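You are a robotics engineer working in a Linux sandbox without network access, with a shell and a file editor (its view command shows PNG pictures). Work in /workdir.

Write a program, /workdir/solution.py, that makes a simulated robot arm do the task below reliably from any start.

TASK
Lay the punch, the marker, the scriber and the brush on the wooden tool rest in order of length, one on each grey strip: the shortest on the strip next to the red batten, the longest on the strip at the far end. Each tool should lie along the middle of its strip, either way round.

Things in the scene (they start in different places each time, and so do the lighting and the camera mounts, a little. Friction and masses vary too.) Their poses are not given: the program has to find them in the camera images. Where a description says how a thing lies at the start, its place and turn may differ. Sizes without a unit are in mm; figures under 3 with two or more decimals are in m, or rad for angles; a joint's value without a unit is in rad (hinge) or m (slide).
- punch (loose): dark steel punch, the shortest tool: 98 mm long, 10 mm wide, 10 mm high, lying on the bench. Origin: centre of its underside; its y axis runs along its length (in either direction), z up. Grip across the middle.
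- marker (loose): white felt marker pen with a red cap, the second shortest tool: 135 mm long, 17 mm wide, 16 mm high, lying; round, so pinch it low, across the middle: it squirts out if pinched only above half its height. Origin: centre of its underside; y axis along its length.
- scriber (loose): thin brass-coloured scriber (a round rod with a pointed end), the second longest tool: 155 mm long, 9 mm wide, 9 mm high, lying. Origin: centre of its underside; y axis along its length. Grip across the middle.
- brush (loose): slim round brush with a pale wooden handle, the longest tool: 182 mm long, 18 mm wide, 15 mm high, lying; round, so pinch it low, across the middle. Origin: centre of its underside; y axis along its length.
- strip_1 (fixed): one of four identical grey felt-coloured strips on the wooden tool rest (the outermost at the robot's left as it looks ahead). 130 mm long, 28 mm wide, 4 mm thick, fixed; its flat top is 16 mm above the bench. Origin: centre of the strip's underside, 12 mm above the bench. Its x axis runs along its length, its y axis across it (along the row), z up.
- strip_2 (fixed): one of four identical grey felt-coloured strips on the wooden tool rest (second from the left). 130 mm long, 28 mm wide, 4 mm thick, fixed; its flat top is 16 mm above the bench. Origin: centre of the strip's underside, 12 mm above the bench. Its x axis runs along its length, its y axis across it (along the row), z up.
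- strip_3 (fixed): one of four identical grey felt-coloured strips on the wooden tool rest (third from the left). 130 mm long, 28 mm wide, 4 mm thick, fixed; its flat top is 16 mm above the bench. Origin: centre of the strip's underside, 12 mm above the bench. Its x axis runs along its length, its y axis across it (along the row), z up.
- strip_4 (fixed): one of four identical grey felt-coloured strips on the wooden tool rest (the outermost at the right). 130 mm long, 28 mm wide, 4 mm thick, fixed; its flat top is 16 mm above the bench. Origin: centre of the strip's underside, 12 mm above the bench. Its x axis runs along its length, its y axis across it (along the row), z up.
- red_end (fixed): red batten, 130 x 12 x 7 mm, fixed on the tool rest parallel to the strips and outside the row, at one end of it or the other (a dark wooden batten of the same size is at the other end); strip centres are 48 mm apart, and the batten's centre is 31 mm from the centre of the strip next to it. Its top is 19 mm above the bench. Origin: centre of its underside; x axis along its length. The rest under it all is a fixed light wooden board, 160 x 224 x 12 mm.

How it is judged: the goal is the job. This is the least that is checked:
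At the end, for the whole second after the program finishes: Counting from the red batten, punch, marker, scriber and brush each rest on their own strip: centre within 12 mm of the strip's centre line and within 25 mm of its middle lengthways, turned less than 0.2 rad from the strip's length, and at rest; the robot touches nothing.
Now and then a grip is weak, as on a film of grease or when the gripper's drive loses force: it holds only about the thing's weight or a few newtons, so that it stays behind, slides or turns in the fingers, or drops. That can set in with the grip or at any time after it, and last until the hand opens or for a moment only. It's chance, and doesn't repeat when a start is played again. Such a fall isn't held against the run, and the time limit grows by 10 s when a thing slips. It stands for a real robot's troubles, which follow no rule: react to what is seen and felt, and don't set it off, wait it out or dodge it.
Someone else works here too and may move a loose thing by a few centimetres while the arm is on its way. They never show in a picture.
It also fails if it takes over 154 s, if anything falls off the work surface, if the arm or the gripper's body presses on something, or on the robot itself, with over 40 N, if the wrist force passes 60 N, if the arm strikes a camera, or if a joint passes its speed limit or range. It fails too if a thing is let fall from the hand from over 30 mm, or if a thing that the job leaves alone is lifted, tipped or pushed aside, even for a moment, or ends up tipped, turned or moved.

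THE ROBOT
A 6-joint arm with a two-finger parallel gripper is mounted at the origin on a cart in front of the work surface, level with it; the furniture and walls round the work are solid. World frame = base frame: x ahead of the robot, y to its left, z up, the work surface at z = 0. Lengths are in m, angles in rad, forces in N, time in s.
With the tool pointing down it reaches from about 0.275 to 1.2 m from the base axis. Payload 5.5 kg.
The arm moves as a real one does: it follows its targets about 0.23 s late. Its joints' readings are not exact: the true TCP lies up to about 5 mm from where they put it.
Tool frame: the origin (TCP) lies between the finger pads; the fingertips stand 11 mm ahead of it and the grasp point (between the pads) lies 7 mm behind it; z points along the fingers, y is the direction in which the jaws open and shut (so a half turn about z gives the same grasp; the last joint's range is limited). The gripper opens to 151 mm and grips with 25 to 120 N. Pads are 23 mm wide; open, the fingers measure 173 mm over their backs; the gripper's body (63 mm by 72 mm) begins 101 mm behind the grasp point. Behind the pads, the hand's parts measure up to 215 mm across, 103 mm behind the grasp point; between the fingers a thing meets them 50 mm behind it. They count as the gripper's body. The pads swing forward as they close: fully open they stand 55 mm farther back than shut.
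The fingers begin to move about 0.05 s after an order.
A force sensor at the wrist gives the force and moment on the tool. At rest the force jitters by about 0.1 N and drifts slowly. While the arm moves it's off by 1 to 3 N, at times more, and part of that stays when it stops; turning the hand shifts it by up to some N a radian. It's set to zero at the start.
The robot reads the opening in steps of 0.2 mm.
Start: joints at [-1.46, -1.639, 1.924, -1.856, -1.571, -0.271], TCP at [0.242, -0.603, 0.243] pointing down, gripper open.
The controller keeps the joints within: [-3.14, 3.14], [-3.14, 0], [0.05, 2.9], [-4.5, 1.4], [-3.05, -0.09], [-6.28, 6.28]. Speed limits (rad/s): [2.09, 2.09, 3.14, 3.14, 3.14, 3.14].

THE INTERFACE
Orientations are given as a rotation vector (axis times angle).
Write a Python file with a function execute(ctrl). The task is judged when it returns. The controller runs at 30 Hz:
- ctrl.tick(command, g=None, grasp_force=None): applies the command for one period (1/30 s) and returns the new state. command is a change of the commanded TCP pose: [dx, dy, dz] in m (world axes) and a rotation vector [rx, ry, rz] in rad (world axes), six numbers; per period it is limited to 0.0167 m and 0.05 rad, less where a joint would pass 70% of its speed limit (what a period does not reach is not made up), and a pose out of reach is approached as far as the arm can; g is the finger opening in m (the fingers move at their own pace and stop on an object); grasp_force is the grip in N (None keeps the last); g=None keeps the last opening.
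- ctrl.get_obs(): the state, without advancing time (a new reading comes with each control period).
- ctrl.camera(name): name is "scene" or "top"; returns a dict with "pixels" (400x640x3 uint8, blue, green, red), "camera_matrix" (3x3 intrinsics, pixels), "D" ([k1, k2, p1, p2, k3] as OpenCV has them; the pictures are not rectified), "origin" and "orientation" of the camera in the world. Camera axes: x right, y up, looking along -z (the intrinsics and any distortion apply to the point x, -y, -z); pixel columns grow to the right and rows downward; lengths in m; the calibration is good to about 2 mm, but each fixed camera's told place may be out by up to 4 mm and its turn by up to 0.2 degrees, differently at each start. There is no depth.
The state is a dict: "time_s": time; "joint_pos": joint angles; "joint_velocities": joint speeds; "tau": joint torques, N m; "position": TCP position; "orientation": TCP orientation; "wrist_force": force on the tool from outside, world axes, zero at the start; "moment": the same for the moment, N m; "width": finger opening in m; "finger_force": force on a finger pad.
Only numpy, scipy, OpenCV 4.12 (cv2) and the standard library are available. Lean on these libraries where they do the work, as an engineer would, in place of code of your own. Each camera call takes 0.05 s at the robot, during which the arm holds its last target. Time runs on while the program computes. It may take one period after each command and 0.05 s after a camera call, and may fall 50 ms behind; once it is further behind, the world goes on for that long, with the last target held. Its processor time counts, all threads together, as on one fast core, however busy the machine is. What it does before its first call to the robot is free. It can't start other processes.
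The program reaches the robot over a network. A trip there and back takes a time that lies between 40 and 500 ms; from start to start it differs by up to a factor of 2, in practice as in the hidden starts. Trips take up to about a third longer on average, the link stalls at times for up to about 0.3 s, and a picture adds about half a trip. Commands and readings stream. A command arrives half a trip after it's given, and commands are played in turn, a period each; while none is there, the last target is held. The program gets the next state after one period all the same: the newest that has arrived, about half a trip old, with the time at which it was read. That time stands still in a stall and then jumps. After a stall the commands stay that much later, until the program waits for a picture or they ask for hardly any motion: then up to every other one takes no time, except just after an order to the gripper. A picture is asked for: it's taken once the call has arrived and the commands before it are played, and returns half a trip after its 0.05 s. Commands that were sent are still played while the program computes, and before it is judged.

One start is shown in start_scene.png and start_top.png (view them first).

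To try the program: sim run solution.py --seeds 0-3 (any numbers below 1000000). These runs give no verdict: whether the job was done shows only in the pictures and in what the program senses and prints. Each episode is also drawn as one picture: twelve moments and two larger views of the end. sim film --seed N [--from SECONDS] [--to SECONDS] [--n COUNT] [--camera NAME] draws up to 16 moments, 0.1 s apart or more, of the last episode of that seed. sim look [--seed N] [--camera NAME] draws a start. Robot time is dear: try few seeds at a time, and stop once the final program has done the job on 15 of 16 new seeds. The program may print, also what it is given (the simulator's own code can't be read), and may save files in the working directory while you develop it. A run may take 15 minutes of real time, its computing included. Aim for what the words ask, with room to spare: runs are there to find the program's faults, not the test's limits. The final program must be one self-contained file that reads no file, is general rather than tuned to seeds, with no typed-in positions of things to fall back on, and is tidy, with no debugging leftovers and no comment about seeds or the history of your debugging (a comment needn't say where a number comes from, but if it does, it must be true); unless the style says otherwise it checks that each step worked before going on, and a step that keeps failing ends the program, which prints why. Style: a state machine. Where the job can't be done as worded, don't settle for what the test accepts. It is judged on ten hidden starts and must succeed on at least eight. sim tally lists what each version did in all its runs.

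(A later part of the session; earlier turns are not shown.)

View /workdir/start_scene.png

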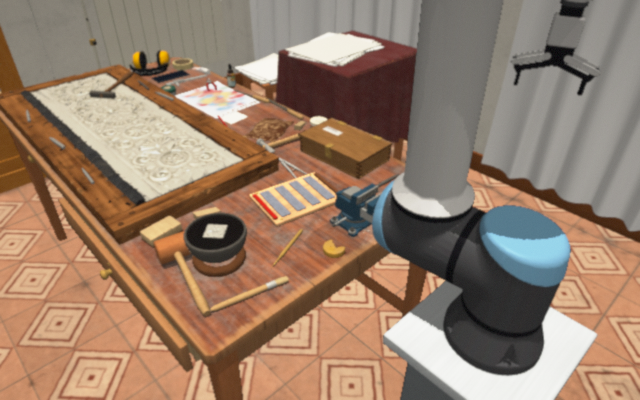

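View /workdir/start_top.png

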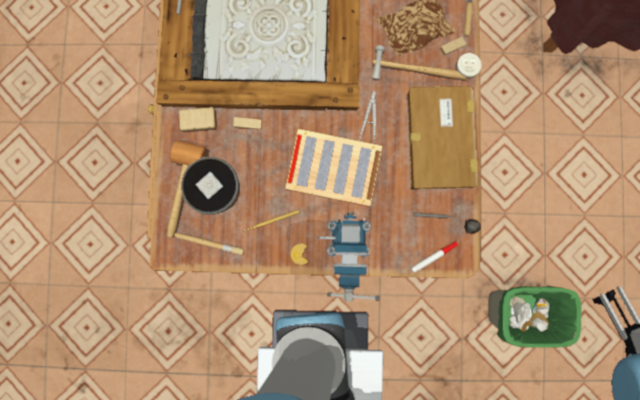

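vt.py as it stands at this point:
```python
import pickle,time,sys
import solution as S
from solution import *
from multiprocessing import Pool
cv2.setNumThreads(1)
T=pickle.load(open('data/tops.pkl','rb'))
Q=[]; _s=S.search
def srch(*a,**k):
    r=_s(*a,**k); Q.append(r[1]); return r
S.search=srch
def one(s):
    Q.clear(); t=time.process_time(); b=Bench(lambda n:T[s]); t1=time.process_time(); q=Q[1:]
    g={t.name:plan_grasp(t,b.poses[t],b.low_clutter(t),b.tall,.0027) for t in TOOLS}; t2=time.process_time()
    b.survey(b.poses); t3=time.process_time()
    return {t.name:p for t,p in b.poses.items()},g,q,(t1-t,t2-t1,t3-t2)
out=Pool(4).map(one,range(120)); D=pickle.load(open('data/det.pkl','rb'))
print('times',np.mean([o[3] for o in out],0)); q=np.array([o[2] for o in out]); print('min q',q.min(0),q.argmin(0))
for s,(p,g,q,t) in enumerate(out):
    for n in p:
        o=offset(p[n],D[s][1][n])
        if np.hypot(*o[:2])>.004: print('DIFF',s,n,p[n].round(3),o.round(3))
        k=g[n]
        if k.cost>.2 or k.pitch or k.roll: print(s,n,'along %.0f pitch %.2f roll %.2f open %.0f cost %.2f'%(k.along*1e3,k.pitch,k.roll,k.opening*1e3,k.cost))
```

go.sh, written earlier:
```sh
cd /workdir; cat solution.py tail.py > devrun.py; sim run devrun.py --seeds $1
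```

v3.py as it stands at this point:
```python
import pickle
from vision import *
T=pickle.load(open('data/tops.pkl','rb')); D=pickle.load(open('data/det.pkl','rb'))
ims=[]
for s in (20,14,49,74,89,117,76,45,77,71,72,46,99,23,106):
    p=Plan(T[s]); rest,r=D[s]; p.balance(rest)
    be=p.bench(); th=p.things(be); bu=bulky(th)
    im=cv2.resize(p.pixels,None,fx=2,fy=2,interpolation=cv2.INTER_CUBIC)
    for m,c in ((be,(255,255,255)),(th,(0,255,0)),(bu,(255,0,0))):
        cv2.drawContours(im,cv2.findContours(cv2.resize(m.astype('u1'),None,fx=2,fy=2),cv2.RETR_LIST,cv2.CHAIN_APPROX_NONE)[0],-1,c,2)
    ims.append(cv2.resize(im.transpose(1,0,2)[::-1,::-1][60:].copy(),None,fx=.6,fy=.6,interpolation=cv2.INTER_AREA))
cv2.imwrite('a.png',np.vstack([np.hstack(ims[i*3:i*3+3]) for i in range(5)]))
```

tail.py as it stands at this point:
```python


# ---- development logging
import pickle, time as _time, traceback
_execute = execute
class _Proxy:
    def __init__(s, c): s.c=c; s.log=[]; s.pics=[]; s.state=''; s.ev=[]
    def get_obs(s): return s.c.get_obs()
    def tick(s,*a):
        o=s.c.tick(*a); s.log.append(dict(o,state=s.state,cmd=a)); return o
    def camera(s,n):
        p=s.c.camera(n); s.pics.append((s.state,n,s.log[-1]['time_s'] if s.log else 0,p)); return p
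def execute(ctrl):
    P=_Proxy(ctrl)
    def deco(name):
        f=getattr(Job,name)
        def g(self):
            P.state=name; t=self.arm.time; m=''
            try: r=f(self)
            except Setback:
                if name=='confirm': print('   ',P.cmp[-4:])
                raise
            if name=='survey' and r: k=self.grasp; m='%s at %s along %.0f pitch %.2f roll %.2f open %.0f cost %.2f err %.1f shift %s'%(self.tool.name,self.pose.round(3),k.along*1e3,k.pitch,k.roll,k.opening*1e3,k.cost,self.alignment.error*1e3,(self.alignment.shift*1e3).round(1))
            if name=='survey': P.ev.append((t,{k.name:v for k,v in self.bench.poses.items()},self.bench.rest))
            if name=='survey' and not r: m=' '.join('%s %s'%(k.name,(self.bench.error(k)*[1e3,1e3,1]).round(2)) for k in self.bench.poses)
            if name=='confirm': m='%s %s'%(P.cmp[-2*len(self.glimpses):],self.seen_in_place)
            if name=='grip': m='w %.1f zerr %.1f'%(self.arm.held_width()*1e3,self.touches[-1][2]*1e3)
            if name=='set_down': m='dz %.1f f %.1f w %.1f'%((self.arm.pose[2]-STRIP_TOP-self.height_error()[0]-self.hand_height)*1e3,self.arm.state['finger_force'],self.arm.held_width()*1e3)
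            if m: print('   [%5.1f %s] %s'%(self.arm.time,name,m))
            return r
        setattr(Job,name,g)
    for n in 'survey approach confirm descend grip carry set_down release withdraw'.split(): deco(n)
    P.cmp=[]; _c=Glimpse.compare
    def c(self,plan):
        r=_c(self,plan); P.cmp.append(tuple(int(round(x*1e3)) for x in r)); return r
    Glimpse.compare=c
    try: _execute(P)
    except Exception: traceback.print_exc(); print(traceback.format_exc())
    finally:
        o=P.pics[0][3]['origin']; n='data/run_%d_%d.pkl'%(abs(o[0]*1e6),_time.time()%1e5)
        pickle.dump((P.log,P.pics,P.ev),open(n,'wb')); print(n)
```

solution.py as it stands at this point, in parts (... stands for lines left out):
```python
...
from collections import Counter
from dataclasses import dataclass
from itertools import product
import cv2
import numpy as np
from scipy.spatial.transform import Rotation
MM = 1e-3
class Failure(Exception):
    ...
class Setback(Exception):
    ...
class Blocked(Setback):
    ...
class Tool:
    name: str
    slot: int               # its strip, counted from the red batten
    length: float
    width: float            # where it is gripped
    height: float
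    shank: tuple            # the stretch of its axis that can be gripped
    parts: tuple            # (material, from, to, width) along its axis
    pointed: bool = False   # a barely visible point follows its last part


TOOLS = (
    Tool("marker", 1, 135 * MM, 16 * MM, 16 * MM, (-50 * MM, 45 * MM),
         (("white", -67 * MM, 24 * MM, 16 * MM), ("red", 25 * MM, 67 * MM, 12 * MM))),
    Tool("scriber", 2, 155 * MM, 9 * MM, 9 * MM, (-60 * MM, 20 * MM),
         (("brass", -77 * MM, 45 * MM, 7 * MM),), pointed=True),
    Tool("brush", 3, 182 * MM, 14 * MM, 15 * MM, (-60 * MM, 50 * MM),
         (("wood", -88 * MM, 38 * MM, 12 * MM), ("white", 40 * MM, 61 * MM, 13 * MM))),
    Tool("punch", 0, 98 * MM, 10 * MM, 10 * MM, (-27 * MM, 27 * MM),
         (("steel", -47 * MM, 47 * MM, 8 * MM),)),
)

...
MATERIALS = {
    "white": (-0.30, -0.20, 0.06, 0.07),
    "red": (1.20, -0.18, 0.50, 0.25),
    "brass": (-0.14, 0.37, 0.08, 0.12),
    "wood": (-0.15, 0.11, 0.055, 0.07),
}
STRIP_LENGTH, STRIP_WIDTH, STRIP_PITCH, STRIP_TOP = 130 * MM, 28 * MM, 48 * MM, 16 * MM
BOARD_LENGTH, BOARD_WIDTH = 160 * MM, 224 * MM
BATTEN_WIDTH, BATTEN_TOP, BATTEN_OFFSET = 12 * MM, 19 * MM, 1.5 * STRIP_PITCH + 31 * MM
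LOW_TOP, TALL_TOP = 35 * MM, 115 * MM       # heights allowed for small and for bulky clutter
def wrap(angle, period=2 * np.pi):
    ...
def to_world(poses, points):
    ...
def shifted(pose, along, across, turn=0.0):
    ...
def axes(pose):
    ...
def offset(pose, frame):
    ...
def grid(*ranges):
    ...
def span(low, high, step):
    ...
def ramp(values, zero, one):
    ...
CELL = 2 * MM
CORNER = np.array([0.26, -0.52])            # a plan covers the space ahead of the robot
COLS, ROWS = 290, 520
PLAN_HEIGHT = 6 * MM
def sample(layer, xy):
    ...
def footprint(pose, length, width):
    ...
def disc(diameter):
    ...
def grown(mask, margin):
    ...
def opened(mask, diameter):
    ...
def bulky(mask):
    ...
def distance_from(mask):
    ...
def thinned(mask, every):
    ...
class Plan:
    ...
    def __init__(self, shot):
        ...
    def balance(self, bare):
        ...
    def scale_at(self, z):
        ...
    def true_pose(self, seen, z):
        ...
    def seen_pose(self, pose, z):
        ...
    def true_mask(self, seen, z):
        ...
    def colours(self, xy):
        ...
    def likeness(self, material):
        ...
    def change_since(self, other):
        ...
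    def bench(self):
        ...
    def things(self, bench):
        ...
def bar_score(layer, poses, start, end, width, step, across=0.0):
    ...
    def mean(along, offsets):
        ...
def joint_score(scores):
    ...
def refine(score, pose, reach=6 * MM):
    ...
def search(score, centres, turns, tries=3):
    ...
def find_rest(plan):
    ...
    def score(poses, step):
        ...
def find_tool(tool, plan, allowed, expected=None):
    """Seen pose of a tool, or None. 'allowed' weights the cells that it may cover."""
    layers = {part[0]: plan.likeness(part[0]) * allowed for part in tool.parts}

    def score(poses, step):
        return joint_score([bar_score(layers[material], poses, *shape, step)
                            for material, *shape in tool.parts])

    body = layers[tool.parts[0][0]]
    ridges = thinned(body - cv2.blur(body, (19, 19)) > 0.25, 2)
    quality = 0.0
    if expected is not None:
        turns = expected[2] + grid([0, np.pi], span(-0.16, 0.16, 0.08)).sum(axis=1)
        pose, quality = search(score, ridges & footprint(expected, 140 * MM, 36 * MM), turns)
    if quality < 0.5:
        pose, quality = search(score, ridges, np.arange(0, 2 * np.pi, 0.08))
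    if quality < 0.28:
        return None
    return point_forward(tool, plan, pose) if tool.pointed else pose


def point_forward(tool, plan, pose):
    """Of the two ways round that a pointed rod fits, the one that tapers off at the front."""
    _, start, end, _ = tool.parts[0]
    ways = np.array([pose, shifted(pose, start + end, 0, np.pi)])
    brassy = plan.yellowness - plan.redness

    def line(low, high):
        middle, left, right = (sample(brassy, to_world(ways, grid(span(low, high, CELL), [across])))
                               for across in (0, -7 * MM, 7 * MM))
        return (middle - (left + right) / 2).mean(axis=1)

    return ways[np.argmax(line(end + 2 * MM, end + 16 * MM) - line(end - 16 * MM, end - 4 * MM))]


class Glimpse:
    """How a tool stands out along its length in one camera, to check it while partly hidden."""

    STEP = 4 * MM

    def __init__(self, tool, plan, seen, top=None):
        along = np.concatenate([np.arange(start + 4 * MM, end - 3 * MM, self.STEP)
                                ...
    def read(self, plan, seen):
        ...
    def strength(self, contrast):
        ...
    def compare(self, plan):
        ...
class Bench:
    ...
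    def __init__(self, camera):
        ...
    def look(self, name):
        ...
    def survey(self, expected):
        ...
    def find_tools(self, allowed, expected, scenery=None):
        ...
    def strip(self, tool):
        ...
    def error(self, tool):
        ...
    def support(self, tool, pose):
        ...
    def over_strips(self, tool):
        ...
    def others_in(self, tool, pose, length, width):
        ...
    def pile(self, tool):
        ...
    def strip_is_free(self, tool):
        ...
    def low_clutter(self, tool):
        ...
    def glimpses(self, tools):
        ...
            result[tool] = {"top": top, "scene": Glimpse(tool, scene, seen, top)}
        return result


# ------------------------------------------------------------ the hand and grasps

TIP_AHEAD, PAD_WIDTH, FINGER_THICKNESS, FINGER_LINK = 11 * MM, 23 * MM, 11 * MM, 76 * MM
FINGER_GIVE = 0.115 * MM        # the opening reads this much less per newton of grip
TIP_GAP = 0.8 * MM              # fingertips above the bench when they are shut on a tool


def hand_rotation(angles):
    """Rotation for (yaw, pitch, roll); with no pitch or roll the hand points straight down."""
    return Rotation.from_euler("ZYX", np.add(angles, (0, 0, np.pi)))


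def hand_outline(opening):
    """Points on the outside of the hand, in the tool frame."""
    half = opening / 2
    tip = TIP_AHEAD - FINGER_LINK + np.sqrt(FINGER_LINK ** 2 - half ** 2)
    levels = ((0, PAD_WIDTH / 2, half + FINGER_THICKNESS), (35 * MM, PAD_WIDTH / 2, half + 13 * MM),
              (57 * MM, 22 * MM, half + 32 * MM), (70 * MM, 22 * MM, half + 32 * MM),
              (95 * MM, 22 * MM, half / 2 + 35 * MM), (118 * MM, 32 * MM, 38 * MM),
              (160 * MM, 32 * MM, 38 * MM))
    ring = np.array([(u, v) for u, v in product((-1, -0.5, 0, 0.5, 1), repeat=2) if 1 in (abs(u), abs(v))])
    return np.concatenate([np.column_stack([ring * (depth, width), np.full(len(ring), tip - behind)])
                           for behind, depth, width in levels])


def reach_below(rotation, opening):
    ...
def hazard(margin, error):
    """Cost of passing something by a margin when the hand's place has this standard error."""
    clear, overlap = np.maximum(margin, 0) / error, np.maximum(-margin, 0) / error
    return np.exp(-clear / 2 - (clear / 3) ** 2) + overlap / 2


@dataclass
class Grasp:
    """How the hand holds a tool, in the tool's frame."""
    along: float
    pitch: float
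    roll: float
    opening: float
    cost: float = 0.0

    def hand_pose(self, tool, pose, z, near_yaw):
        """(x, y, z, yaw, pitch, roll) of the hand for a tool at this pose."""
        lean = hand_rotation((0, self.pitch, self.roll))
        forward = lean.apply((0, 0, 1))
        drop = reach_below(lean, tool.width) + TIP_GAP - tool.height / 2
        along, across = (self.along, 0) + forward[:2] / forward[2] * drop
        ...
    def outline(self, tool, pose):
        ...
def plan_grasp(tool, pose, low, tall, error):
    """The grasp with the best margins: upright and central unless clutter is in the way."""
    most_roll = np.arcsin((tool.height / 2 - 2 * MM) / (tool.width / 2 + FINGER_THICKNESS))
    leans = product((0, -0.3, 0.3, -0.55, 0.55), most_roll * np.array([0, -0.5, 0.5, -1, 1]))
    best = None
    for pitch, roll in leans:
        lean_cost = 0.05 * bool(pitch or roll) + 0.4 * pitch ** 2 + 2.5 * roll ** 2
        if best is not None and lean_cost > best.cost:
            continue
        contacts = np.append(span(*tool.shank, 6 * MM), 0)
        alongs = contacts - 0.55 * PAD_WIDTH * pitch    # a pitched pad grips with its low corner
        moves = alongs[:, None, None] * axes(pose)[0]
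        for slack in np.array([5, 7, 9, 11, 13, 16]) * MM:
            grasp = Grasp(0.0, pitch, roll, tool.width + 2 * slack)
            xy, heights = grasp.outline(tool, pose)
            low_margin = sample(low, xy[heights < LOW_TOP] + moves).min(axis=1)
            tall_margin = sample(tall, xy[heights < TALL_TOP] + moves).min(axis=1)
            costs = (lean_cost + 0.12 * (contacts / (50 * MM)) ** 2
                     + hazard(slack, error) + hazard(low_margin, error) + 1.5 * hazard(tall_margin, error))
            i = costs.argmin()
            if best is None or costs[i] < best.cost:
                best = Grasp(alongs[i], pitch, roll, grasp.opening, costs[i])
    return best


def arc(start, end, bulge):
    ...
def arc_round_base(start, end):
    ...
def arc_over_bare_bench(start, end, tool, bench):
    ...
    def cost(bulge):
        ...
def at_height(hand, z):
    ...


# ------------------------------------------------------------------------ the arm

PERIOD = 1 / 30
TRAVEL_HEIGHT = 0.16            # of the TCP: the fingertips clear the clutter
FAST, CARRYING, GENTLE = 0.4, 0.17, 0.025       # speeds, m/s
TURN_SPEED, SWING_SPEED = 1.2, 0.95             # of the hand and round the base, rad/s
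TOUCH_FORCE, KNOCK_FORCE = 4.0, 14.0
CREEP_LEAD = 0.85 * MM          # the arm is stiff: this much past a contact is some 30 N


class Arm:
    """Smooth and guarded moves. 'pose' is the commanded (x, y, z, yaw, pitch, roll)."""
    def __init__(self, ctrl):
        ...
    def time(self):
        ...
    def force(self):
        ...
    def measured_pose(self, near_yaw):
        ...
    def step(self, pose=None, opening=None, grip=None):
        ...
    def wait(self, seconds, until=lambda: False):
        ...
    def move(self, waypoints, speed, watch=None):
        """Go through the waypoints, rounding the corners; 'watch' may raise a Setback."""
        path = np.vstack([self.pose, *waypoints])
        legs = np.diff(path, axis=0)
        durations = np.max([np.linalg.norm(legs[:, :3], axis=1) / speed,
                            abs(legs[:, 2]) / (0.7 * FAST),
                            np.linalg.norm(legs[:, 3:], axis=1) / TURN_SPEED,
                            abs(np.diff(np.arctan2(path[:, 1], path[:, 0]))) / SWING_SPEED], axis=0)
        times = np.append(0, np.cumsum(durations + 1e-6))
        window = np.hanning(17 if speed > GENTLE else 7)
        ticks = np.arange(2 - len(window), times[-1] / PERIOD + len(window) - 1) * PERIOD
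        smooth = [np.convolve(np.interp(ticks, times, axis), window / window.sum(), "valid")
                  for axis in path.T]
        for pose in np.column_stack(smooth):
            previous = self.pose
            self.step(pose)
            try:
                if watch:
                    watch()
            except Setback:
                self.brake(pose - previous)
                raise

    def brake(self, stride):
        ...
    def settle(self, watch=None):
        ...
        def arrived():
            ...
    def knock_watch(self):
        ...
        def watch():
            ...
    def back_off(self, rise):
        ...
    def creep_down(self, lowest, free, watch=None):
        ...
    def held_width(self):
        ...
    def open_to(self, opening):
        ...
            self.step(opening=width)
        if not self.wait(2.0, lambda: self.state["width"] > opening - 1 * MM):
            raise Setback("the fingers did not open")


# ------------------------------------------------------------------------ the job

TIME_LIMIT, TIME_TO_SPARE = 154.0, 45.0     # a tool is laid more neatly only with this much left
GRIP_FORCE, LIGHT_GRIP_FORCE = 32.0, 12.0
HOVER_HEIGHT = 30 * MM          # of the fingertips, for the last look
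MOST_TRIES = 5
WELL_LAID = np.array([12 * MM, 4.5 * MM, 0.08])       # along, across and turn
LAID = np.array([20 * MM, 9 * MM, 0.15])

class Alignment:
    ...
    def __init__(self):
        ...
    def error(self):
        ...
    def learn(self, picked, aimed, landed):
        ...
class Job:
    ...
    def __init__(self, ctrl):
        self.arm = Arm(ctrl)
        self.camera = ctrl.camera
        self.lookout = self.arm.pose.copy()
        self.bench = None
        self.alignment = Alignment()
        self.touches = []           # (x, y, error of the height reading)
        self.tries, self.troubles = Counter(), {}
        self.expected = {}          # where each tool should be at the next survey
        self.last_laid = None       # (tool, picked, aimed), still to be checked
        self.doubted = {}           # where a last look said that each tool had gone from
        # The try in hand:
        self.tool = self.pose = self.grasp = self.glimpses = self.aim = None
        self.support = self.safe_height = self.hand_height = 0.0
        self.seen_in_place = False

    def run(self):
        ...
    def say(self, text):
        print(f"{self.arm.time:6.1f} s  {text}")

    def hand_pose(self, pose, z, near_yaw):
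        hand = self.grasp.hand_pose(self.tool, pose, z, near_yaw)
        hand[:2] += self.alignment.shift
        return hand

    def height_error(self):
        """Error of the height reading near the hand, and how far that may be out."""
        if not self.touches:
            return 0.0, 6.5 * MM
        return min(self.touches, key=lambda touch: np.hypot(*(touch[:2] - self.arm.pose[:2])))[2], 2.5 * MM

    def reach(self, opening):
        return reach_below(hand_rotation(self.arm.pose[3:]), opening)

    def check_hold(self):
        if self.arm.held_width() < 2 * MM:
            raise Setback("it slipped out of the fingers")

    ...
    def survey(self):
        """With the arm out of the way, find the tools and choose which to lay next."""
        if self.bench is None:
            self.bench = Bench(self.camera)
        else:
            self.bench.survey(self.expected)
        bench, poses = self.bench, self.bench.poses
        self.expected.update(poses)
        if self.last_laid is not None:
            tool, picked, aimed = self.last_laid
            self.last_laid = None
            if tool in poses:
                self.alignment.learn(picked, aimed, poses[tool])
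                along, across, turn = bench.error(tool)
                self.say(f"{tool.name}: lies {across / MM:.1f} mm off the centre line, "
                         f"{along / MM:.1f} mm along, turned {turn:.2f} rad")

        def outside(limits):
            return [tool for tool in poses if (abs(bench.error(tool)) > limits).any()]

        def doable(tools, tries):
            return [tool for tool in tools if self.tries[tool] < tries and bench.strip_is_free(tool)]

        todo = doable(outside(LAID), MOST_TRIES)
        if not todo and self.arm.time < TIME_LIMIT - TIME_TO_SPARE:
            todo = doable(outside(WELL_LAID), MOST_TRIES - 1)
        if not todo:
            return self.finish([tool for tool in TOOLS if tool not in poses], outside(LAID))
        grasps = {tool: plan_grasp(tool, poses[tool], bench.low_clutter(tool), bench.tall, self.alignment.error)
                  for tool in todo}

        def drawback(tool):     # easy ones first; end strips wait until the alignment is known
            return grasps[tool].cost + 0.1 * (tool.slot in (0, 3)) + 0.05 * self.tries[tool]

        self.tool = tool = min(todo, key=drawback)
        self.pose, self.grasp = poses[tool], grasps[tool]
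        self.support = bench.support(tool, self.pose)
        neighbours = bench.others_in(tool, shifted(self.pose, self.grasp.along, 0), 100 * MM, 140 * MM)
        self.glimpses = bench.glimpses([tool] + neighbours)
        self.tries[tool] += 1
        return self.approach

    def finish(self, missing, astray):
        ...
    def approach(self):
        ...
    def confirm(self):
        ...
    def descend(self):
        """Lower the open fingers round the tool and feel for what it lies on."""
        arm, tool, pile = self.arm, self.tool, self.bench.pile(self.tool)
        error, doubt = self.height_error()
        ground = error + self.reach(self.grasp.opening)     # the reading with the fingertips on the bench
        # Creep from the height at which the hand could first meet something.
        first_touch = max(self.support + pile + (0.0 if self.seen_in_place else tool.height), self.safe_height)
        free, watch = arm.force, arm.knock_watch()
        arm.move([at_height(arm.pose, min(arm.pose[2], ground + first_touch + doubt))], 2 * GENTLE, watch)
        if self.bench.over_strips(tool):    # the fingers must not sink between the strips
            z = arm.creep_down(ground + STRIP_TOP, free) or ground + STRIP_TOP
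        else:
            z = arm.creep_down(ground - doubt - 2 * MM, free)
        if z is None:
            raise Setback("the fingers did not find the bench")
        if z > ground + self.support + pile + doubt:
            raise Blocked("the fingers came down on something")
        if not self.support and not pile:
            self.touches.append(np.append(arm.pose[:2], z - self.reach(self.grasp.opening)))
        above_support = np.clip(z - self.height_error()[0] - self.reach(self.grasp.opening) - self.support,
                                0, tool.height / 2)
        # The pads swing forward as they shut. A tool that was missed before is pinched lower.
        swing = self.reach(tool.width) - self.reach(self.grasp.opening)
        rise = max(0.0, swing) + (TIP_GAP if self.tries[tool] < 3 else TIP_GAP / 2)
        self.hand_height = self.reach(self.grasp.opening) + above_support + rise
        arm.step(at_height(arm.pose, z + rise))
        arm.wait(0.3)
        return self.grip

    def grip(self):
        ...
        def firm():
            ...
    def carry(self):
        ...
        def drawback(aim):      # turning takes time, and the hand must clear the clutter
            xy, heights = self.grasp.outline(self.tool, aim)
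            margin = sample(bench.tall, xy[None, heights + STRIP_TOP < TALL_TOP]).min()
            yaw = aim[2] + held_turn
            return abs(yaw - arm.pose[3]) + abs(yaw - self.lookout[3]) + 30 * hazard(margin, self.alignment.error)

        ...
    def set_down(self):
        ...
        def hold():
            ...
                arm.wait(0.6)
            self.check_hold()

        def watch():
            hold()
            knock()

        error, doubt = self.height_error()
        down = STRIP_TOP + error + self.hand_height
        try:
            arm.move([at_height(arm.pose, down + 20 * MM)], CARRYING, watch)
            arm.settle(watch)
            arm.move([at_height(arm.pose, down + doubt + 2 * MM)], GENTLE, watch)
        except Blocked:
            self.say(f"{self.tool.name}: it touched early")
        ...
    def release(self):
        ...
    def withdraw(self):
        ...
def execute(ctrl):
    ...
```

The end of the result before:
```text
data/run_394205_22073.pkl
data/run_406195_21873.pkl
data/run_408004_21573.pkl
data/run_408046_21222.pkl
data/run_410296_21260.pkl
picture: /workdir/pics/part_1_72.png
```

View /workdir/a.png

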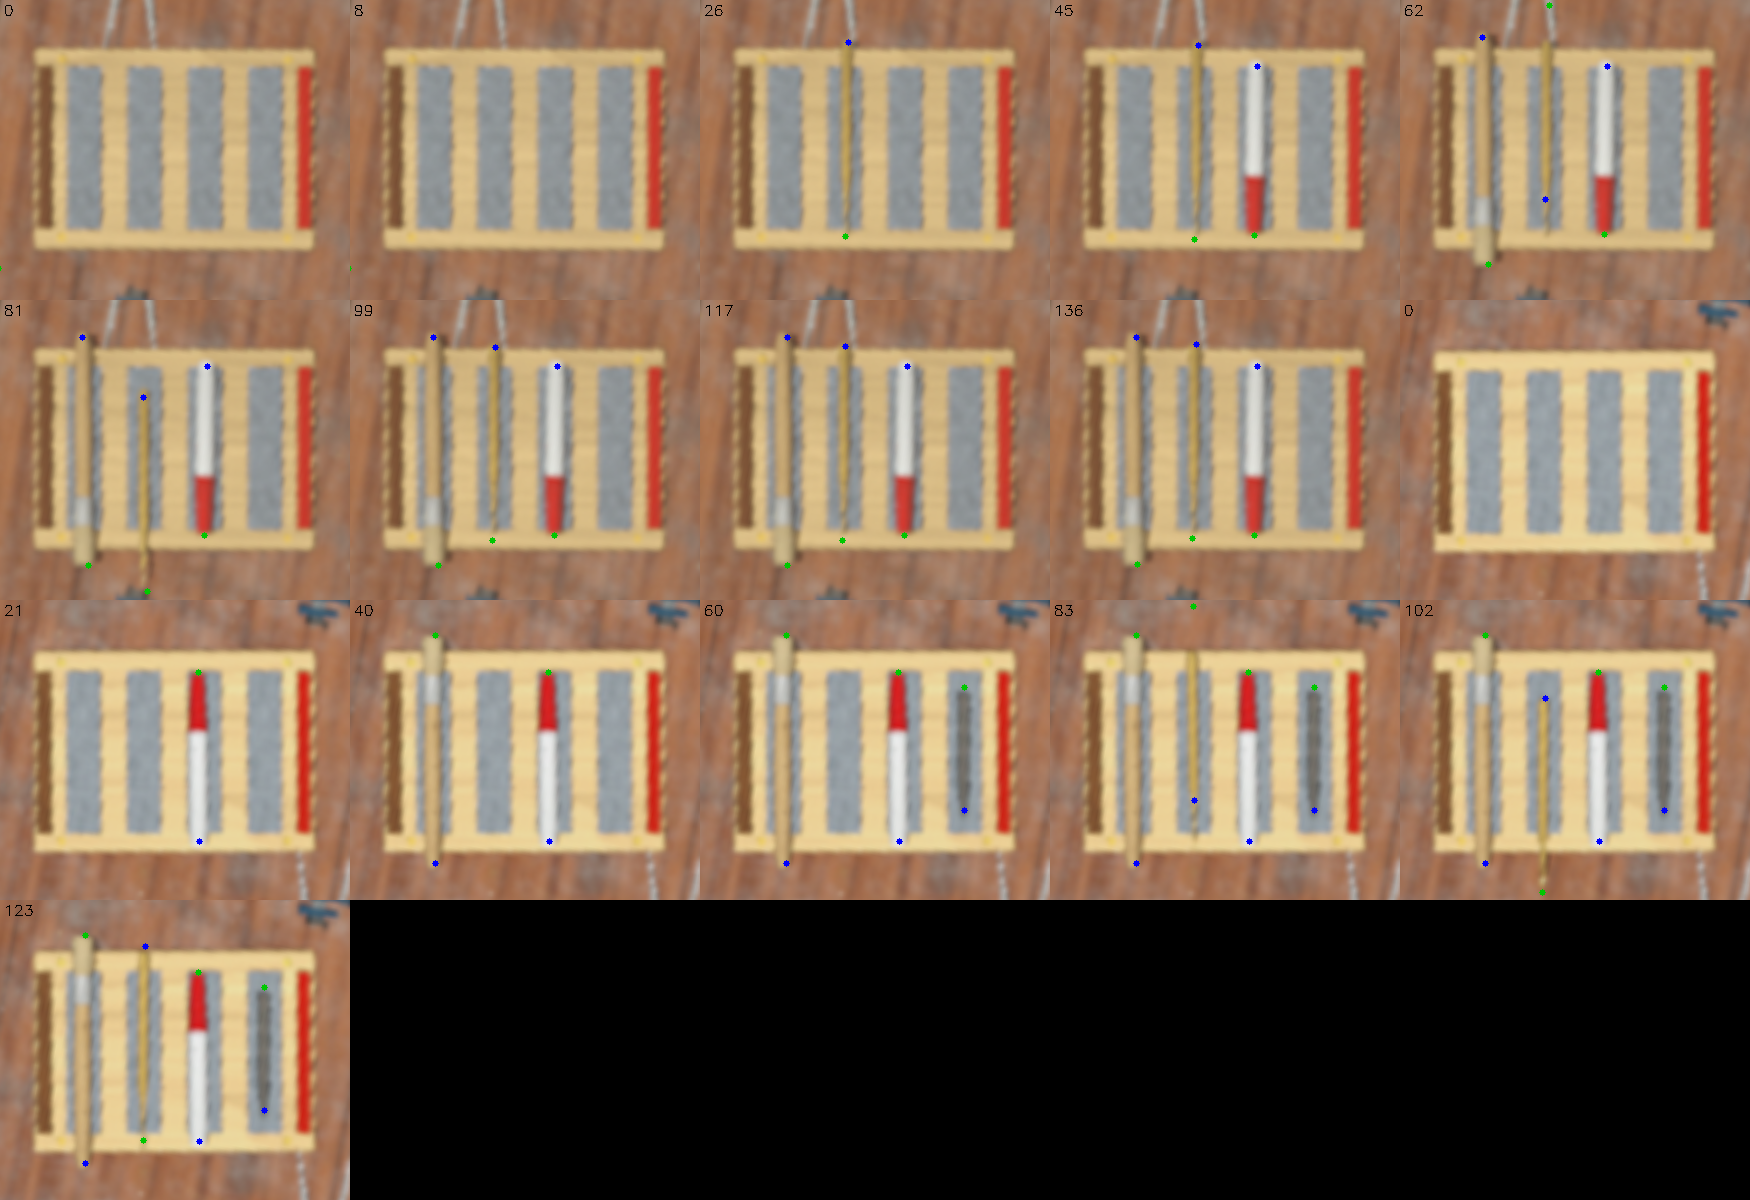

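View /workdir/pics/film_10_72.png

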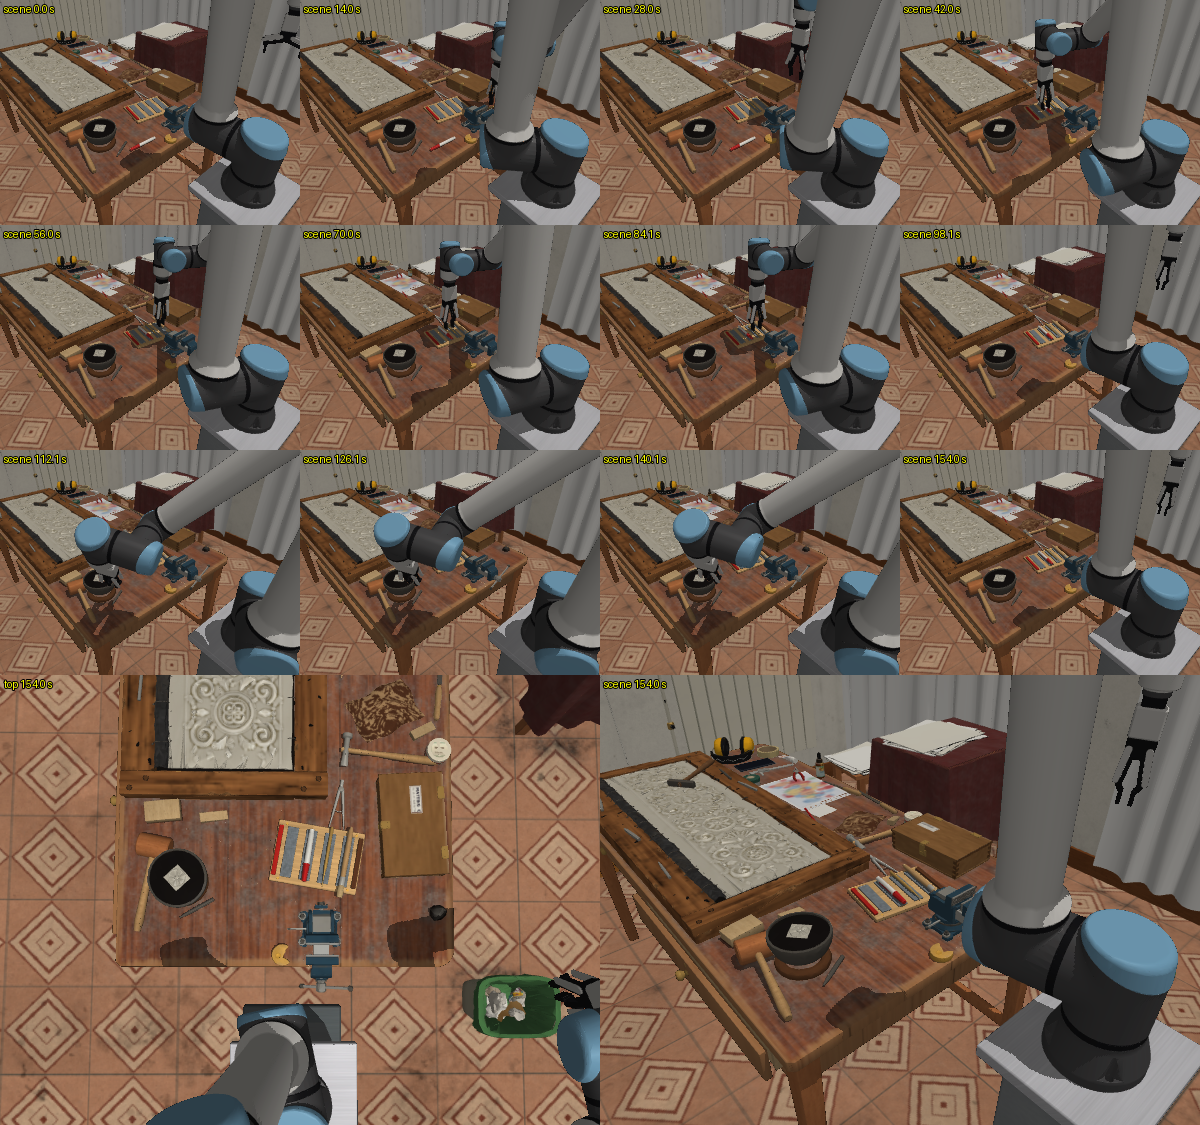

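```bash
cd /workdir; cat > t1.py <<'E'
import pickle,glob
from solution import *
np.set_printoptions(precision=2,suppress=True,linewidth=220)
T=pickle.load(open('data/tops.pkl','rb')); D=pickle.load(open('data/det.pkl','rb'))
def alpha(plan,pose):
    al=span(-.1,.1,.004)
    m,l,r=(plan.colours(to_world(pose,grid(al,[a]))) for a in (0,-.008,.008))
    bg=(l+r)/2; c=np.array(MATERIALS['brass'][:2])-bg
    return ((m-bg)*c).sum(-1)/((c*c).sum(-1)+.003)
A=[]
for s in range(0,120,2):
    p=Plan(T[s]); rest=D[s][0]; b=footprint(rest,.162,.226); p.balance(grown(b,.05)&~grown(b,.006)); A.append(alpha(p,D[s][1]['scriber']))
print(span(-100,100,4)); print(np.median(A,0)); print(np.std(A,0))
for f,sh in zip(['408046_21222','410296_21260','408004_21573','406195_21873','394205_22073'],[(-3.1,-.5),(4,-6.1),(1.8,1.6),(-3.3,-1.4),(-1.4,-4.1)]):
    log,pics,ev=pickle.load(open(f'data/run_{f}.pkl','rb'))
    b=Bench(lambda n:pics[0][3]); sc=Plan(pics[1][3])
    grey=ramp(sc.yellowness,.3,0)
    def score(poses, step): return np.mean([bar_score(grey, poses, -STRIP_LENGTH / 2, STRIP_LENGTH / 2, STRIP_WIDTH, 2 * step, (slot - 1.5) * STRIP_PITCH) for slot in range(4)],0)
    pose,q=refine(score,sc.seen_pose(b.rest,STRIP_TOP),.009)
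    print(f,sh,(sc.true_pose(pose,STRIP_TOP)-b.rest)*[1e3,1e3,1],q)
    last=[p for p in pics if p[0]=='survey' and p[1]=='top'][-1][3]; p=Plan(last); p.balance(b.bare)
    print(alpha(p,p.seen_pose(ev[-1][1]['scriber'],.02)))
E
python3 t1.py
```

```text
[-100.  -96.  -92.  -88.  -84.  -80.  -76.  -72.  -68.  -64.  -60.  -56.  -52.  -48.  -44.  -40.  -36.  -32.  -28.  -24.  -20.  -16.  -12.   -8.   -4.    0.    4.    8.   12.   16.   20.   24.   28.   32.   36.   40.
   44.   48.   52.   56.   60.   64.   68.   72.   76.   80.   84.   88.   92.   96.  100.]
[-0.01 -0.01  0.   -0.01  0.02  0.34  0.85  0.94  0.93  0.95  0.96  0.93  0.95  0.96  0.94  0.94  0.94  0.94  0.94  0.94  0.93  0.93  0.93  0.93  0.93  0.91  0.93  0.93  0.93  0.93  0.93  0.94  0.93  0.9   0.85  0.79
  0.74  0.66  0.6   0.52  0.48  0.4   0.33  0.26  0.12  0.02  0.01 -0.01 -0.02 -0.01 -0.01]
[0.04 0.05 0.06 0.04 0.05 0.13 0.09 0.05 0.05 0.05 0.05 0.05 0.06 0.05 0.05 0.05 0.05 0.05 0.05 0.05 0.05 0.05 0.05 0.05 0.05 0.05 0.05 0.05 0.05 0.05 0.05 0.05 0.05 0.05 0.06 0.07 0.08 0.08 0.09 0.09 0.11 0.11 0.12
 0.11 0.1  0.06 0.04 0.04 0.06 0.06 0.06]
408046_21222 (-3.1, -0.5) [-12.49   1.33   0.  ] 0.886500895023346
[ 0.04 -0.02 -0.01 -0.01 -0.05  0.15  0.77  0.96  0.91  0.92  0.99  0.98  0.97  0.97  0.97  0.97  0.99  1.01  0.96  0.98  0.96  0.97  0.97  0.98  1.    0.98  0.98  0.95  0.97  0.99  0.97  0.98  0.97  0.97  0.9   0.78
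  0.7   0.6   0.54  0.51  0.48  0.3   0.34  0.26  0.15  0.08 -0.01 -0.01 -0.05 -0.09 -0.08]
410296_21260 (4, -6.1) [ 0.41  0.08 -0.  ] 0.8557651042938232
[-0.01 -0.04 -0.02  0.01  0.06  0.01  0.44  0.92  0.95  0.99  1.    0.96  1.01  1.    0.96  1.01  0.95  0.97  0.99  0.99  0.99  0.96  0.99  0.99  0.97  1.04  0.97  1.01  1.03  0.96  1.01  1.    0.97  0.98  0.93  0.92
  0.73  0.59  0.63  0.59  0.49  0.3   0.06  0.22  0.22  0.31  0.06 -0.01  0.05  0.09 -0.  ]
408004_21573 (1.8, 1.6) [-6.28  7.1   0.  ] 0.8380509614944458
[-0.01 -0.04 -0.03 -0.07 -0.05  0.28  0.85  0.98  0.98  1.    1.06  1.03  1.01  0.98  1.    0.99  1.01  1.02  1.    1.02  1.06  1.02  1.    1.02  1.01  1.02  1.03  1.01  1.03  1.05  0.99  1.    1.01  0.95  0.9   0.85
  0.73  0.63  0.51  0.37  0.32  0.4   0.37  0.17  0.13 -0.   -0.07 -0.    0.02 -0.02 -0.03]
406195_21873 (-3.3, -1.4) [-10.58   7.2    0.  ] 0.8878659009933472
[-0.15 -0.12 -0.08 -0.02  0.07  0.    0.39  0.82  0.76  0.74  0.84  0.93  0.89  0.91  0.93  0.91  0.92  0.94  0.9   0.92  0.96  0.92  0.91  0.93  0.93  0.88  0.87  0.91  0.9   0.89  0.9   0.88  0.87  0.86  0.78  0.68
  0.64  0.56  0.54  0.53  0.36  0.29  0.33  0.23  0.05 -0.07 -0.05 -0.03 -0.01 -0.01  0.  ]
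394205_22073 (-1.4, -4.1) [-0.07 -2.81  0.  ] 0.9573109745979309
[ 0.06 -0.02  0.06  0.05  0.06  0.05  0.47  0.9   0.92  0.95  0.96  0.95  1.    1.    1.    1.    0.98  0.99  1.03  0.97  0.96  0.98  0.98  0.98  0.99  0.96  0.98  1.05  0.98  0.96  1.02  0.99  0.99  1.02  0.92  0.8
  0.73  0.6   0.54  0.58  0.46  0.33  0.32  0.11  0.12  0.16  0.04 -0.01  0.01  0.1   0.19]
```

```bash
cd /workdir; cp solution.py v2.py; python3 - <<'E'
s=open('solution.py').read()
def rep(a,b):
    global s
    assert s.count(a)==1,(s.count(a),a); s=s.replace(a,b)
def between(a,b,new):
    global s
    i=s.index(a); j=s.index(b,i); s=s[:i]+new+s[j:]
rep("    pointed: bool = False   # a barely visible point follows its last part","    taper: tuple = ()       # (along, boldness) of a rod that fades into a point")
rep(", pointed=True),",",\n         taper=((-82 * MM, 0), (-75 * MM, 0.95), (30 * MM, 0.95), (72 * MM, 0.25), (79 * MM, 0))),")
rep("point_forward(tool, plan, pose) if tool.pointed else pose","fit_taper(tool, plan, pose, expected) if tool.taper else pose")
between("def point_forward","class Glimpse",'''def fit_taper(tool, plan, pose, expected):
    """Slide a pointed rod along its line, either way round, until its taper fits the picture."""
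    along = span(-0.8 * tool.length, 0.8 * tool.length, CELL)
    middle, left, right = (plan.colours(to_world(pose, grid(along, [across])))
                           for across in (0, -8 * MM, 8 * MM))
    ground = (left + right) / 2
    full = MATERIALS[tool.parts[0][0]][:2] - ground
    boldness = ((middle - ground) * full).sum(axis=1) / ((full ** 2).sum(axis=1) + 0.003)

    def misfit(guess):
        slide, way = guess
        model = np.interp(way * (along - slide), *np.transpose(tool.taper))
        cost = np.minimum(abs(boldness - model), 0.6).sum()
        if expected is not None and np.cos(pose[2] - expected[2]) * way > 0.9:
            cost -= 1.0     # in a close call it lies the way round that it was left
        return cost

    slide, way = min(product(span(-45 * MM, 15 * MM, MM), (1, -1)), key=misfit)
    return shifted(pose, slide, 0, np.pi * (way < 0))


''')
rep('''def hand_outline''','''def wrist_place(hands):
    """(x, y) of the wrist for hand poses (..., 6)."""
    return hands[..., :2] - WRIST_BEHIND * hand_rotation(hands[..., 3:]).apply((0, 0, 1))[..., :2]


def cramp(hand):
    """Cost of bringing the wrist close to the robot's base."""
    return ramp(np.linalg.norm(wrist_place(hand)), 0.36, 0.28)


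def hand_outline''')
rep("FINGER_GIVE =","WRIST_BEHIND, WRIST_ASIDE = 0.39, 0.174      # from the TCP, and from the plane of the upper arm\nFINGER_GIVE =")
rep("product((0, -0.3, 0.3, -0.55, 0.55), most","product((0, -0.3, 0.3, -0.55, 0.55, -0.72, 0.72), most")
rep('''        if best is not None and lean_cost > best.cost:
''','''        lean_cost += cramp(Grasp(0.0, pitch, roll, 0.0).hand_pose(tool, pose, 0, pose[2]))
        if best is not None and lean_cost > best.cost:
''')
between("        durations = np.max(","        times = np.append",'''        x, y = wrist_place(path).T
        swings = abs(np.diff(np.arctan2(y, x) - np.arcsin(np.minimum(WRIST_ASIDE / np.hypot(x, y), 1))))
        turns = np.linalg.norm(legs[:, 3:], axis=1)
        durations = np.max([np.linalg.norm(legs[:, :3], axis=1) / speed, abs(legs[:, 2]) / (0.7 * FAST),
                            turns / TURN_SPEED, swings / SWING_SPEED, (turns + swings) / WRIST_SPEED], axis=0)
''')
rep("TURN_SPEED, SWING_SPEED = 1.2, 0.95             # of the hand and round the base, rad/s","TURN_SPEED, SWING_SPEED, WRIST_SPEED = 1.2, 1.0, 1.7    # of the hand, the base and both together, rad/s")
rep("self.touches = []           # (x, y, error of the height reading)","self.touched = 0.0, 6.5 * MM    # error of the height reading, and how far that may be out")
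between("    def height_error","    def reach(self",'''    def height_error(self):
        """Error of the height reading with this grasp, and how far that may be out."""
        error, doubt = self.touched
        return error, max(doubt, self.grasp.height_doubt)

''')
rep('''    cost: float = 0.0

''','''    cost: float = 0.0

    @property
    def height_doubt(self):
        """How well a touch of the bench with this grasp tells heights elsewhere."""
        return 4.5 * MM if self.pitch or self.roll else 2.2 * MM

''')
between("        if not self.support and not pile:","        # The pads swing",'''        if not self.support and not pile and self.grasp.height_doubt <= self.touched[1]:
            ground = z
            self.touched = z - self.reach(self.grasp.opening), self.grasp.height_doubt
''')
rep("        self.hand_height = self.reach(self.grasp.opening) + above_support + rise\n","        self.hand_height = np.clip(z - self.support, ground - doubt, ground + tool.height / 2) + rise\n")
rep('''        error, doubt = self.height_error()
        down = STRIP_TOP + error + self.hand_height
''','''        down, doubt = STRIP_TOP + self.hand_height, self.grasp.height_doubt
''')
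rep("            return abs(yaw - arm.pose[3]) + abs(yaw - self.lookout[3]) + 30 * hazard(margin, self.alignment.error)",
"""            return (abs(yaw - arm.pose[3]) + abs(yaw - self.lookout[3])
                    + 30 * (hazard(margin, self.alignment.error) + cramp(self.hand_pose(aim, 0, yaw))))""")
rep("        self.doubted = {} ","        self.deadline = TIME_LIMIT\n        self.doubted = {} ")
rep('''< 2 * MM:
            raise Setback("it slipped''','''< 2 * MM:
            self.deadline += SLIP_ALLOWANCE
            raise Setback("it slipped''')
rep("TIME_LIMIT, TIME_TO_SPARE = 154.0, 45.0     # a tool is laid more neatly only with this much left","TIME_LIMIT, SLIP_ALLOWANCE = 154.0, 10.0\nSHORTEST_TRY, TIME_TO_SPARE = 12.0, 45.0    # time left to try a tool, and to lay one more neatly")
rep("        if not todo:\n","        if not todo or self.arm.time > self.deadline - SHORTEST_TRY:\n")
open('solution.py','w').write(s)
s=open('tail.py').read()
s=s.replace("self.touches[-1][2]","self.touched[0]").replace("-self.height_error()[0]","")
open('tail.py','w').write(s)
E
python3 vt.py | grep -v along
cat > replay.py <<'E'
import pickle,glob,sys
from solution import *
import solution as S
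for f in sys.argv[1:]:
    log,pics,ev=pickle.load(open(f,'rb')); tops=[p[3] for p in pics if p[0]=='survey' and p[1]=='top']; it=iter(tops)
    b=Bench(lambda n:next(it)); out=[]
    for k in range(1,len(tops)):
        b.survey({})
        out.append(' '.join('%s(%.0f,%.1f)'%(t.name[0],*(b.error(t)[:2]*1e3)) if t in b.poses else t.name+'MISSING' for t in TOOLS if t not in b.poses or b.over_strips(t)))
    print(f,*out,sep='\n   ')
E
python3 replay.py data/run_*
```

```text
times [0.50659929 0.11057439 0.08242808]
min q [0.61508298 0.57886082 0.50584263 0.39681256] [49 71 71 20]
DIFF 20 punch [ 0.415 -0.346  0.824] [0.342 0.227 0.834]
data/run_394205_22073.pkl
   m(-6,-4.4)
   m(-6,-4.5) b(1,0.7)
   m(-6,-4.4) b(1,0.7) p(1,-0.6)
   m(-5,-4.5) s(4,-0.5) b(0,0.9) p(1,-0.9)
   m(-6,-4.4) s(-35,-0.8) b(1,0.7) p(1,-0.9)
   m(-5,-4.9) s(3,-0.5) b(1,0.7) p(1,-0.9)
data/run_406195_21873.pkl
   
   s(6,1.3)
   m(-1,0.6) s(5,1.9)
   m(-1,0.7) s(5,1.7) b(-1,-0.0)
   m(-1,0.7) s(-33,0.1) b(-1,1.5)
   m(-1,0.7) s(9,-0.8) b(-1,0.3)
   m(-1,0.7) s(10,-0.7) b(-1,0.6)
   m(-1,0.6) s(11,-0.8) b(-1,-0.0)
data/run_408004_21573.pkl
   s(-6,-1.8)
   s(-6,-1.8) b(1,0.9)
   s(-6,-1.8) b(1,0.9) p(1,-0.2)
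   m(-0,1.3) s(-6,-1.6) b(1,0.9) p(1,-0.2)
data/run_408046_21222.pkl
   s(6,1.7)
   s(5,1.7)
   m(0,-1.1) s(6,1.7)
   m(0,-1.1) s(6,1.7) b(-1,0.1)
   m(0,-1.1) s(6,1.5) b(-0,0.1) p(-0,-1.1)
data/run_410296_21260.pkl
   s(-9,6.9)
   m(-1,-0.4) s(-9,6.9)
   m(-1,-0.4) s(-9,7.1) b(2,0.5)
   m(-1,-0.4) s(-9,7.1) b(1,0.4) p(-5,-0.5)
   m(-1,-0.4) s(3,0.1) b(1,0.5) p(-5,-0.5)
```

```bash
cd /workdir; bash go.sh 200-203
```

```text
seed 200: ran (90.9 s, 0.87 s of it while the program computed)
  peaks (forces smoothed over 0.04 s; joint_speed as a share of its limit): {'wrist_N': 22.84, 'joint_speed': 0.53}
  printed:
       [  0.0 survey] scriber at [ 0.388 -0.228  8.022] along 0 pitch 0.00 roll 0.00 open 41 cost 0.03 err 4.3 shift [0. 0.]
       [  3.1 confirm] [(36, 0), (0, 0)] True
       [  7.2 grip] w 9.3 zerr 3.3
       8.1 s  scriber: it slipped out of the fingers
       [ 10.3 survey] scriber at [ 0.384 -0.23  14.324] along 0 pitch 0.00 roll 0.00 open 41 cost 0.03 err 4.3 shift [0. 0.]
       [ 13.2 confirm] [(40, 0), (0, 0)] True
       [ 17.0 grip] w 9.3 zerr 3.4
       [ 24.9 set_down] dz 0.7 f 10.3 w 9.1
      29.1 s  scriber: lies -2.5 mm off the centre line, -5.6 mm along, turned -0.00 rad
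       [ 29.1 survey] punch at [0.404 0.291 0.467] along 0 pitch 0.00 roll 0.00 open 42 cost 0.01 err 3.6 shift [2.1 2.2]
       [ 33.5 confirm] [(32, 0), (28, 0)] True
       [ 37.1 grip] w 10.8 zerr 3.5
       [ 45.1 set_down] dz 0.6 f 7.6 w 10.2
      49.3 s  punch: lies -0.6 mm off the centre line, -0.7 mm along, turned 0.00 rad
       [ 49.3 survey] brush at [0.431 0.089 2.486] along -23 pitch 0.00 roll 0.00 open 46 cost 0.05 err 3.6 shift [2.2 2.5]
       [ 53.1 confirm] [(8, 0), (136, 0)] True
       [ 56.9 grip] w 15.2 zerr 3.4
       [ 64.2 set_down] dz 0.5 f 9.0 w 14.7
      68.1 s  brush: lies 0.8 mm off the centre line, 0.1 mm along, turned 0.00 rad
       [ 68.1 survey] marker at [ 0.518 -0.334  1.821] along 23 pitch 0.30 roll -0.32 open 48 cost 0.42 err 3.6 shift [2.2 2.2]
       [ 70.9 confirm] [(68, 0), (0, 0)] True
       [ 76.4 grip] w 14.4 zerr 3.4
       [ 85.3 set_down] dz -0.0 f 16.1 w 15.1
      89.3 s  marker: lies 1.3 mm off the centre line, -0.5 mm along, turned 0.04 rad
      89.3 s  all four tools lie on their strips
       [ 89.3 survey] marker [-0.54  1.33  0.04] scriber [-6.63 -2.51 -0.  ] brush [-0.08  0.59  0.  ] punch [-0.68 -0.61  0.  ]
    data/run_405602_22360.pkl
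seed 201: ran (103.47 s, 0.53 s of it while the program computed)
  peaks (forces smoothed over 0.04 s; joint_speed as a share of its limit): {'wrist_N': 19.73, 'joint_speed': 0.5}
  printed:
       [  0.0 survey] scriber at [ 0.465 -0.277  6.557] along 0 pitch 0.00 roll 0.00 open 41 cost 0.03 err 4.3 shift [0. 0.]
       [  3.3 confirm] [(12, 0), (0, 0)] False
       [ 11.4 grip] w 9.3 zerr 3.6
       [ 19.3 set_down] dz 0.6 f 10.0 w 9.0
      23.3 s  scriber: lies 3.3 mm off the centre line, -3.0 mm along, turned 0.01 rad
       [ 23.3 survey] marker at [ 0.453 -0.182  6.252] along 3 pitch 0.00 roll 0.00 open 48 cost 0.07 err 4.3 shift [ 0.2 -3. ]
       [ 26.4 confirm] [(0, 0), (0, 0)] False
       [ 36.7 grip] w 16.6 zerr 3.5
       [ 44.5 set_down] dz 0.6 f 8.0 w 16.0
      48.5 s  marker: lies -0.4 mm off the centre line, 0.1 mm along, turned 0.01 rad
       [ 48.5 survey] punch at [0.411 0.149 4.318] along 0 pitch 0.00 roll 0.00 open 42 cost 0.03 err 4.3 shift [ 0.2 -2.8]
       [ 52.5 confirm] [(12, 0), (60, 0)] True
       [ 56.4 grip] w 10.8 zerr 3.4
       [ 63.7 set_down] dz 0.7 f 7.5 w 10.2
      67.9 s  punch: lies 0.2 mm off the centre line, -6.0 mm along, turned 0.01 rad
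       [ 67.9 survey] brush at [0.42  0.269 2.289] along 13 pitch 0.00 roll 0.00 open 46 cost 0.03 err 3.7 shift [ 3.3 -3. ]
       [ 72.5 confirm] [(92, 0), (76, 0)] True
       [ 76.3 grip] w 14.5 zerr 3.4
      77.1 s  brush: it slipped out of the fingers
       [ 81.0 survey] brush at [0.42  0.269 2.289] along 13 pitch 0.00 roll 0.00 open 46 cost 0.03 err 3.7 shift [ 3.3 -3. ]
       [ 85.3 confirm] [(92, 0), (76, 0)] True
       [ 89.4 grip] w 14.7 zerr 3.4
       [ 97.8 set_down] dz 0.4 f 8.6 w 14.2
     101.8 s  brush: lies 0.9 mm off the centre line, 0.7 mm along, turned 0.01 rad
     101.8 s  all four tools lie on their strips
       [101.8 survey] marker [-0.13 -0.39  0.01] scriber [-3.04  3.35  0.01] brush [0.71 0.89 0.01] punch [-1.48  0.31 -0.01]
    data/run_377291_22368.pkl
seed 202: ran (79.77 s, 0.68 s of it while the program computed)
  peaks (forces smoothed over 0.04 s; joint_speed as a share of its limit): {'wrist_N': 23.0, 'joint_speed': 0.38}
  printed:
       [  0.0 survey] marker at [ 0.408 -0.238  4.979] along 0 pitch 0.00 roll 0.00 open 48 cost 0.03 err 4.3 shift [0. 0.]
       [  3.2 confirm] [(44, 0), (0, 0)] True
       [  7.3 grip] w 16.4 zerr 3.4
       [ 15.3 set_down] dz 0.6 f 7.4 w 16.0
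      19.2 s  marker: lies -0.8 mm off the centre line, 0.5 mm along, turned 0.00 rad
       [ 19.2 survey] scriber at [ 0.501 -0.291 13.93 ] along -23 pitch 0.00 roll 0.00 open 35 cost 0.10 err 3.7 shift [ 0.5 -0.7]
       [ 22.1 confirm] [(56, 0), (0, 0)] True
       [ 25.8 grip] w 9.3 zerr 3.6
       [ 34.1 set_down] dz 0.6 f 10.1 w 9.0
      38.3 s  scriber: lies 0.3 mm off the centre line, -3.4 mm along, turned 0.00 rad
       [ 38.3 survey] punch at [0.361 0.343 4.748] along 0 pitch 0.00 roll 0.00 open 42 cost 0.00 err 2.9 shift [-1.2 -0.4]
       [ 42.8 confirm] [(60, 0), (0, 0)] True
       [ 46.6 grip] w 10.8 zerr 3.5
       [ 55.0 set_down] dz 0.6 f 7.5 w 10.2
      59.0 s  punch: lies -0.0 mm off the centre line, -1.3 mm along, turned -0.01 rad
       [ 59.0 survey] brush at [0.412 0.116 4.831] along -23 pitch 0.00 roll 0.00 open 46 cost 0.03 err 2.7 shift [-1.5 -0.4]
       [ 62.9 confirm] [(52, 0), (64, 0)] True
       [ 66.6 grip] w 15.0 zerr 3.3
       [ 73.8 set_down] dz 0.4 f 8.3 w 14.6
      78.0 s  brush: lies -0.6 mm off the centre line, 0.2 mm along, turned 0.01 rad
      78.0 s  all four tools lie on their strips
       [ 78.0 survey] marker [ 0.47 -0.46  0.01] scriber [-3.42  0.25 -0.  ] brush [ 0.16 -0.56  0.01] punch [-1.15 -0.32  0.01]
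    data/run_411557_22336.pkl
seed 203: ran (104.53 s, 0.96 s of it while the program computed)
  peaks (forces smoothed over 0.04 s; joint_speed as a share of its limit): {'wrist_N': 18.81, 'joint_speed': 0.53}; upsets: ['punch was moved 23 mm at 3.4 s']
  printed:
       [  0.0 survey] scriber at [0.436 0.273 5.286] along -42 pitch 0.00 roll 0.00 open 41 cost 0.12 err 4.3 shift [0. 0.]
       [  5.0 confirm] [(88, 0), (0, 0)] True
       [  8.8 grip] w 9.3 zerr 3.4
       [ 16.9 set_down] dz 0.4 f 10.4 w 9.1
      20.8 s  scriber: lies 6.1 mm off the centre line, 2.9 mm along, turned 0.00 rad
       [ 20.8 survey] punch at [0.422 0.12  6.878] along 0 pitch 0.00 roll 0.00 open 42 cost 0.02 err 4.0 shift [-0.1 -5.5]
       [ 24.7 confirm] [(8, 0), (60, 0)] True
       [ 28.3 grip] w 10.8 zerr 3.4
       [ 35.2 set_down] dz 0.7 f 7.7 w 10.3
      39.3 s  punch: lies -0.2 mm off the centre line, -1.4 mm along, turned 0.01 rad
       [ 39.3 survey] marker at [ 0.367 -0.224  1.686] along 21 pitch 0.00 roll -0.16 open 38 cost 0.61 err 3.9 shift [ 0.3 -5.5]
       [ 42.3 confirm] [(12, 0), (0, 0)] False
       [ 52.9 grip] w 17.1 zerr 3.4
       [ 61.7 set_down] dz 0.6 f 9.5 w 16.6
      65.6 s  marker: lies 0.9 mm off the centre line, -0.2 mm along, turned 0.01 rad
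       [ 65.6 survey] brush at [ 0.447 -0.307  4.099] along 41 pitch 0.72 roll -0.31 open 46 cost 1.15 err 3.3 shift [ 0.5 -5.8]
       [ 68.4 confirm] [(136, 0), (0, 0)] True
       [ 74.1 grip] w 14.8 zerr 3.4
       [ 82.4 set_down] dz 1.9 f 14.3 w 15.1
      86.4 s  brush: lies 0.4 mm off the centre line, -1.5 mm along, turned 0.02 rad
       [ 86.4 survey] scriber at [ 6.2300e-01 -1.7000e-02  1.8727e+01] along 8 pitch 0.00 roll 0.00 open 27 cost 0.08 err 2.5 shift [ 1.2 -6. ]
       [ 89.9 confirm] [(0, 0), (108, 0), (0, 32), (0, 0), (20, 36), (92, 0)] True
       [ 94.4 grip] w 9.3 zerr 3.4
       [ 98.9 set_down] dz 0.2 f 10.3 w 9.1
     102.9 s  scriber: lies -0.2 mm off the centre line, 0.9 mm along, turned 0.01 rad
     102.9 s  all four tools lie on their strips
       [102.9 survey] marker [-0.18  0.84  0.01] scriber [ 0.94 -0.24  0.01] brush [-0.92  0.31  0.02] punch [ 4.4  -0.12  0.01]
    data/run_380830_22362.pkl
seed 200 drawn, picture: /workdir/pics/film_15_200.png
seed 201 drawn, picture: /workdir/pics/film_15_201.png
seed 202 drawn, picture: /workdir/pics/film_15_202.png
seed 203 drawn, picture: /workdir/pics/film_15_203.png
4 run
```

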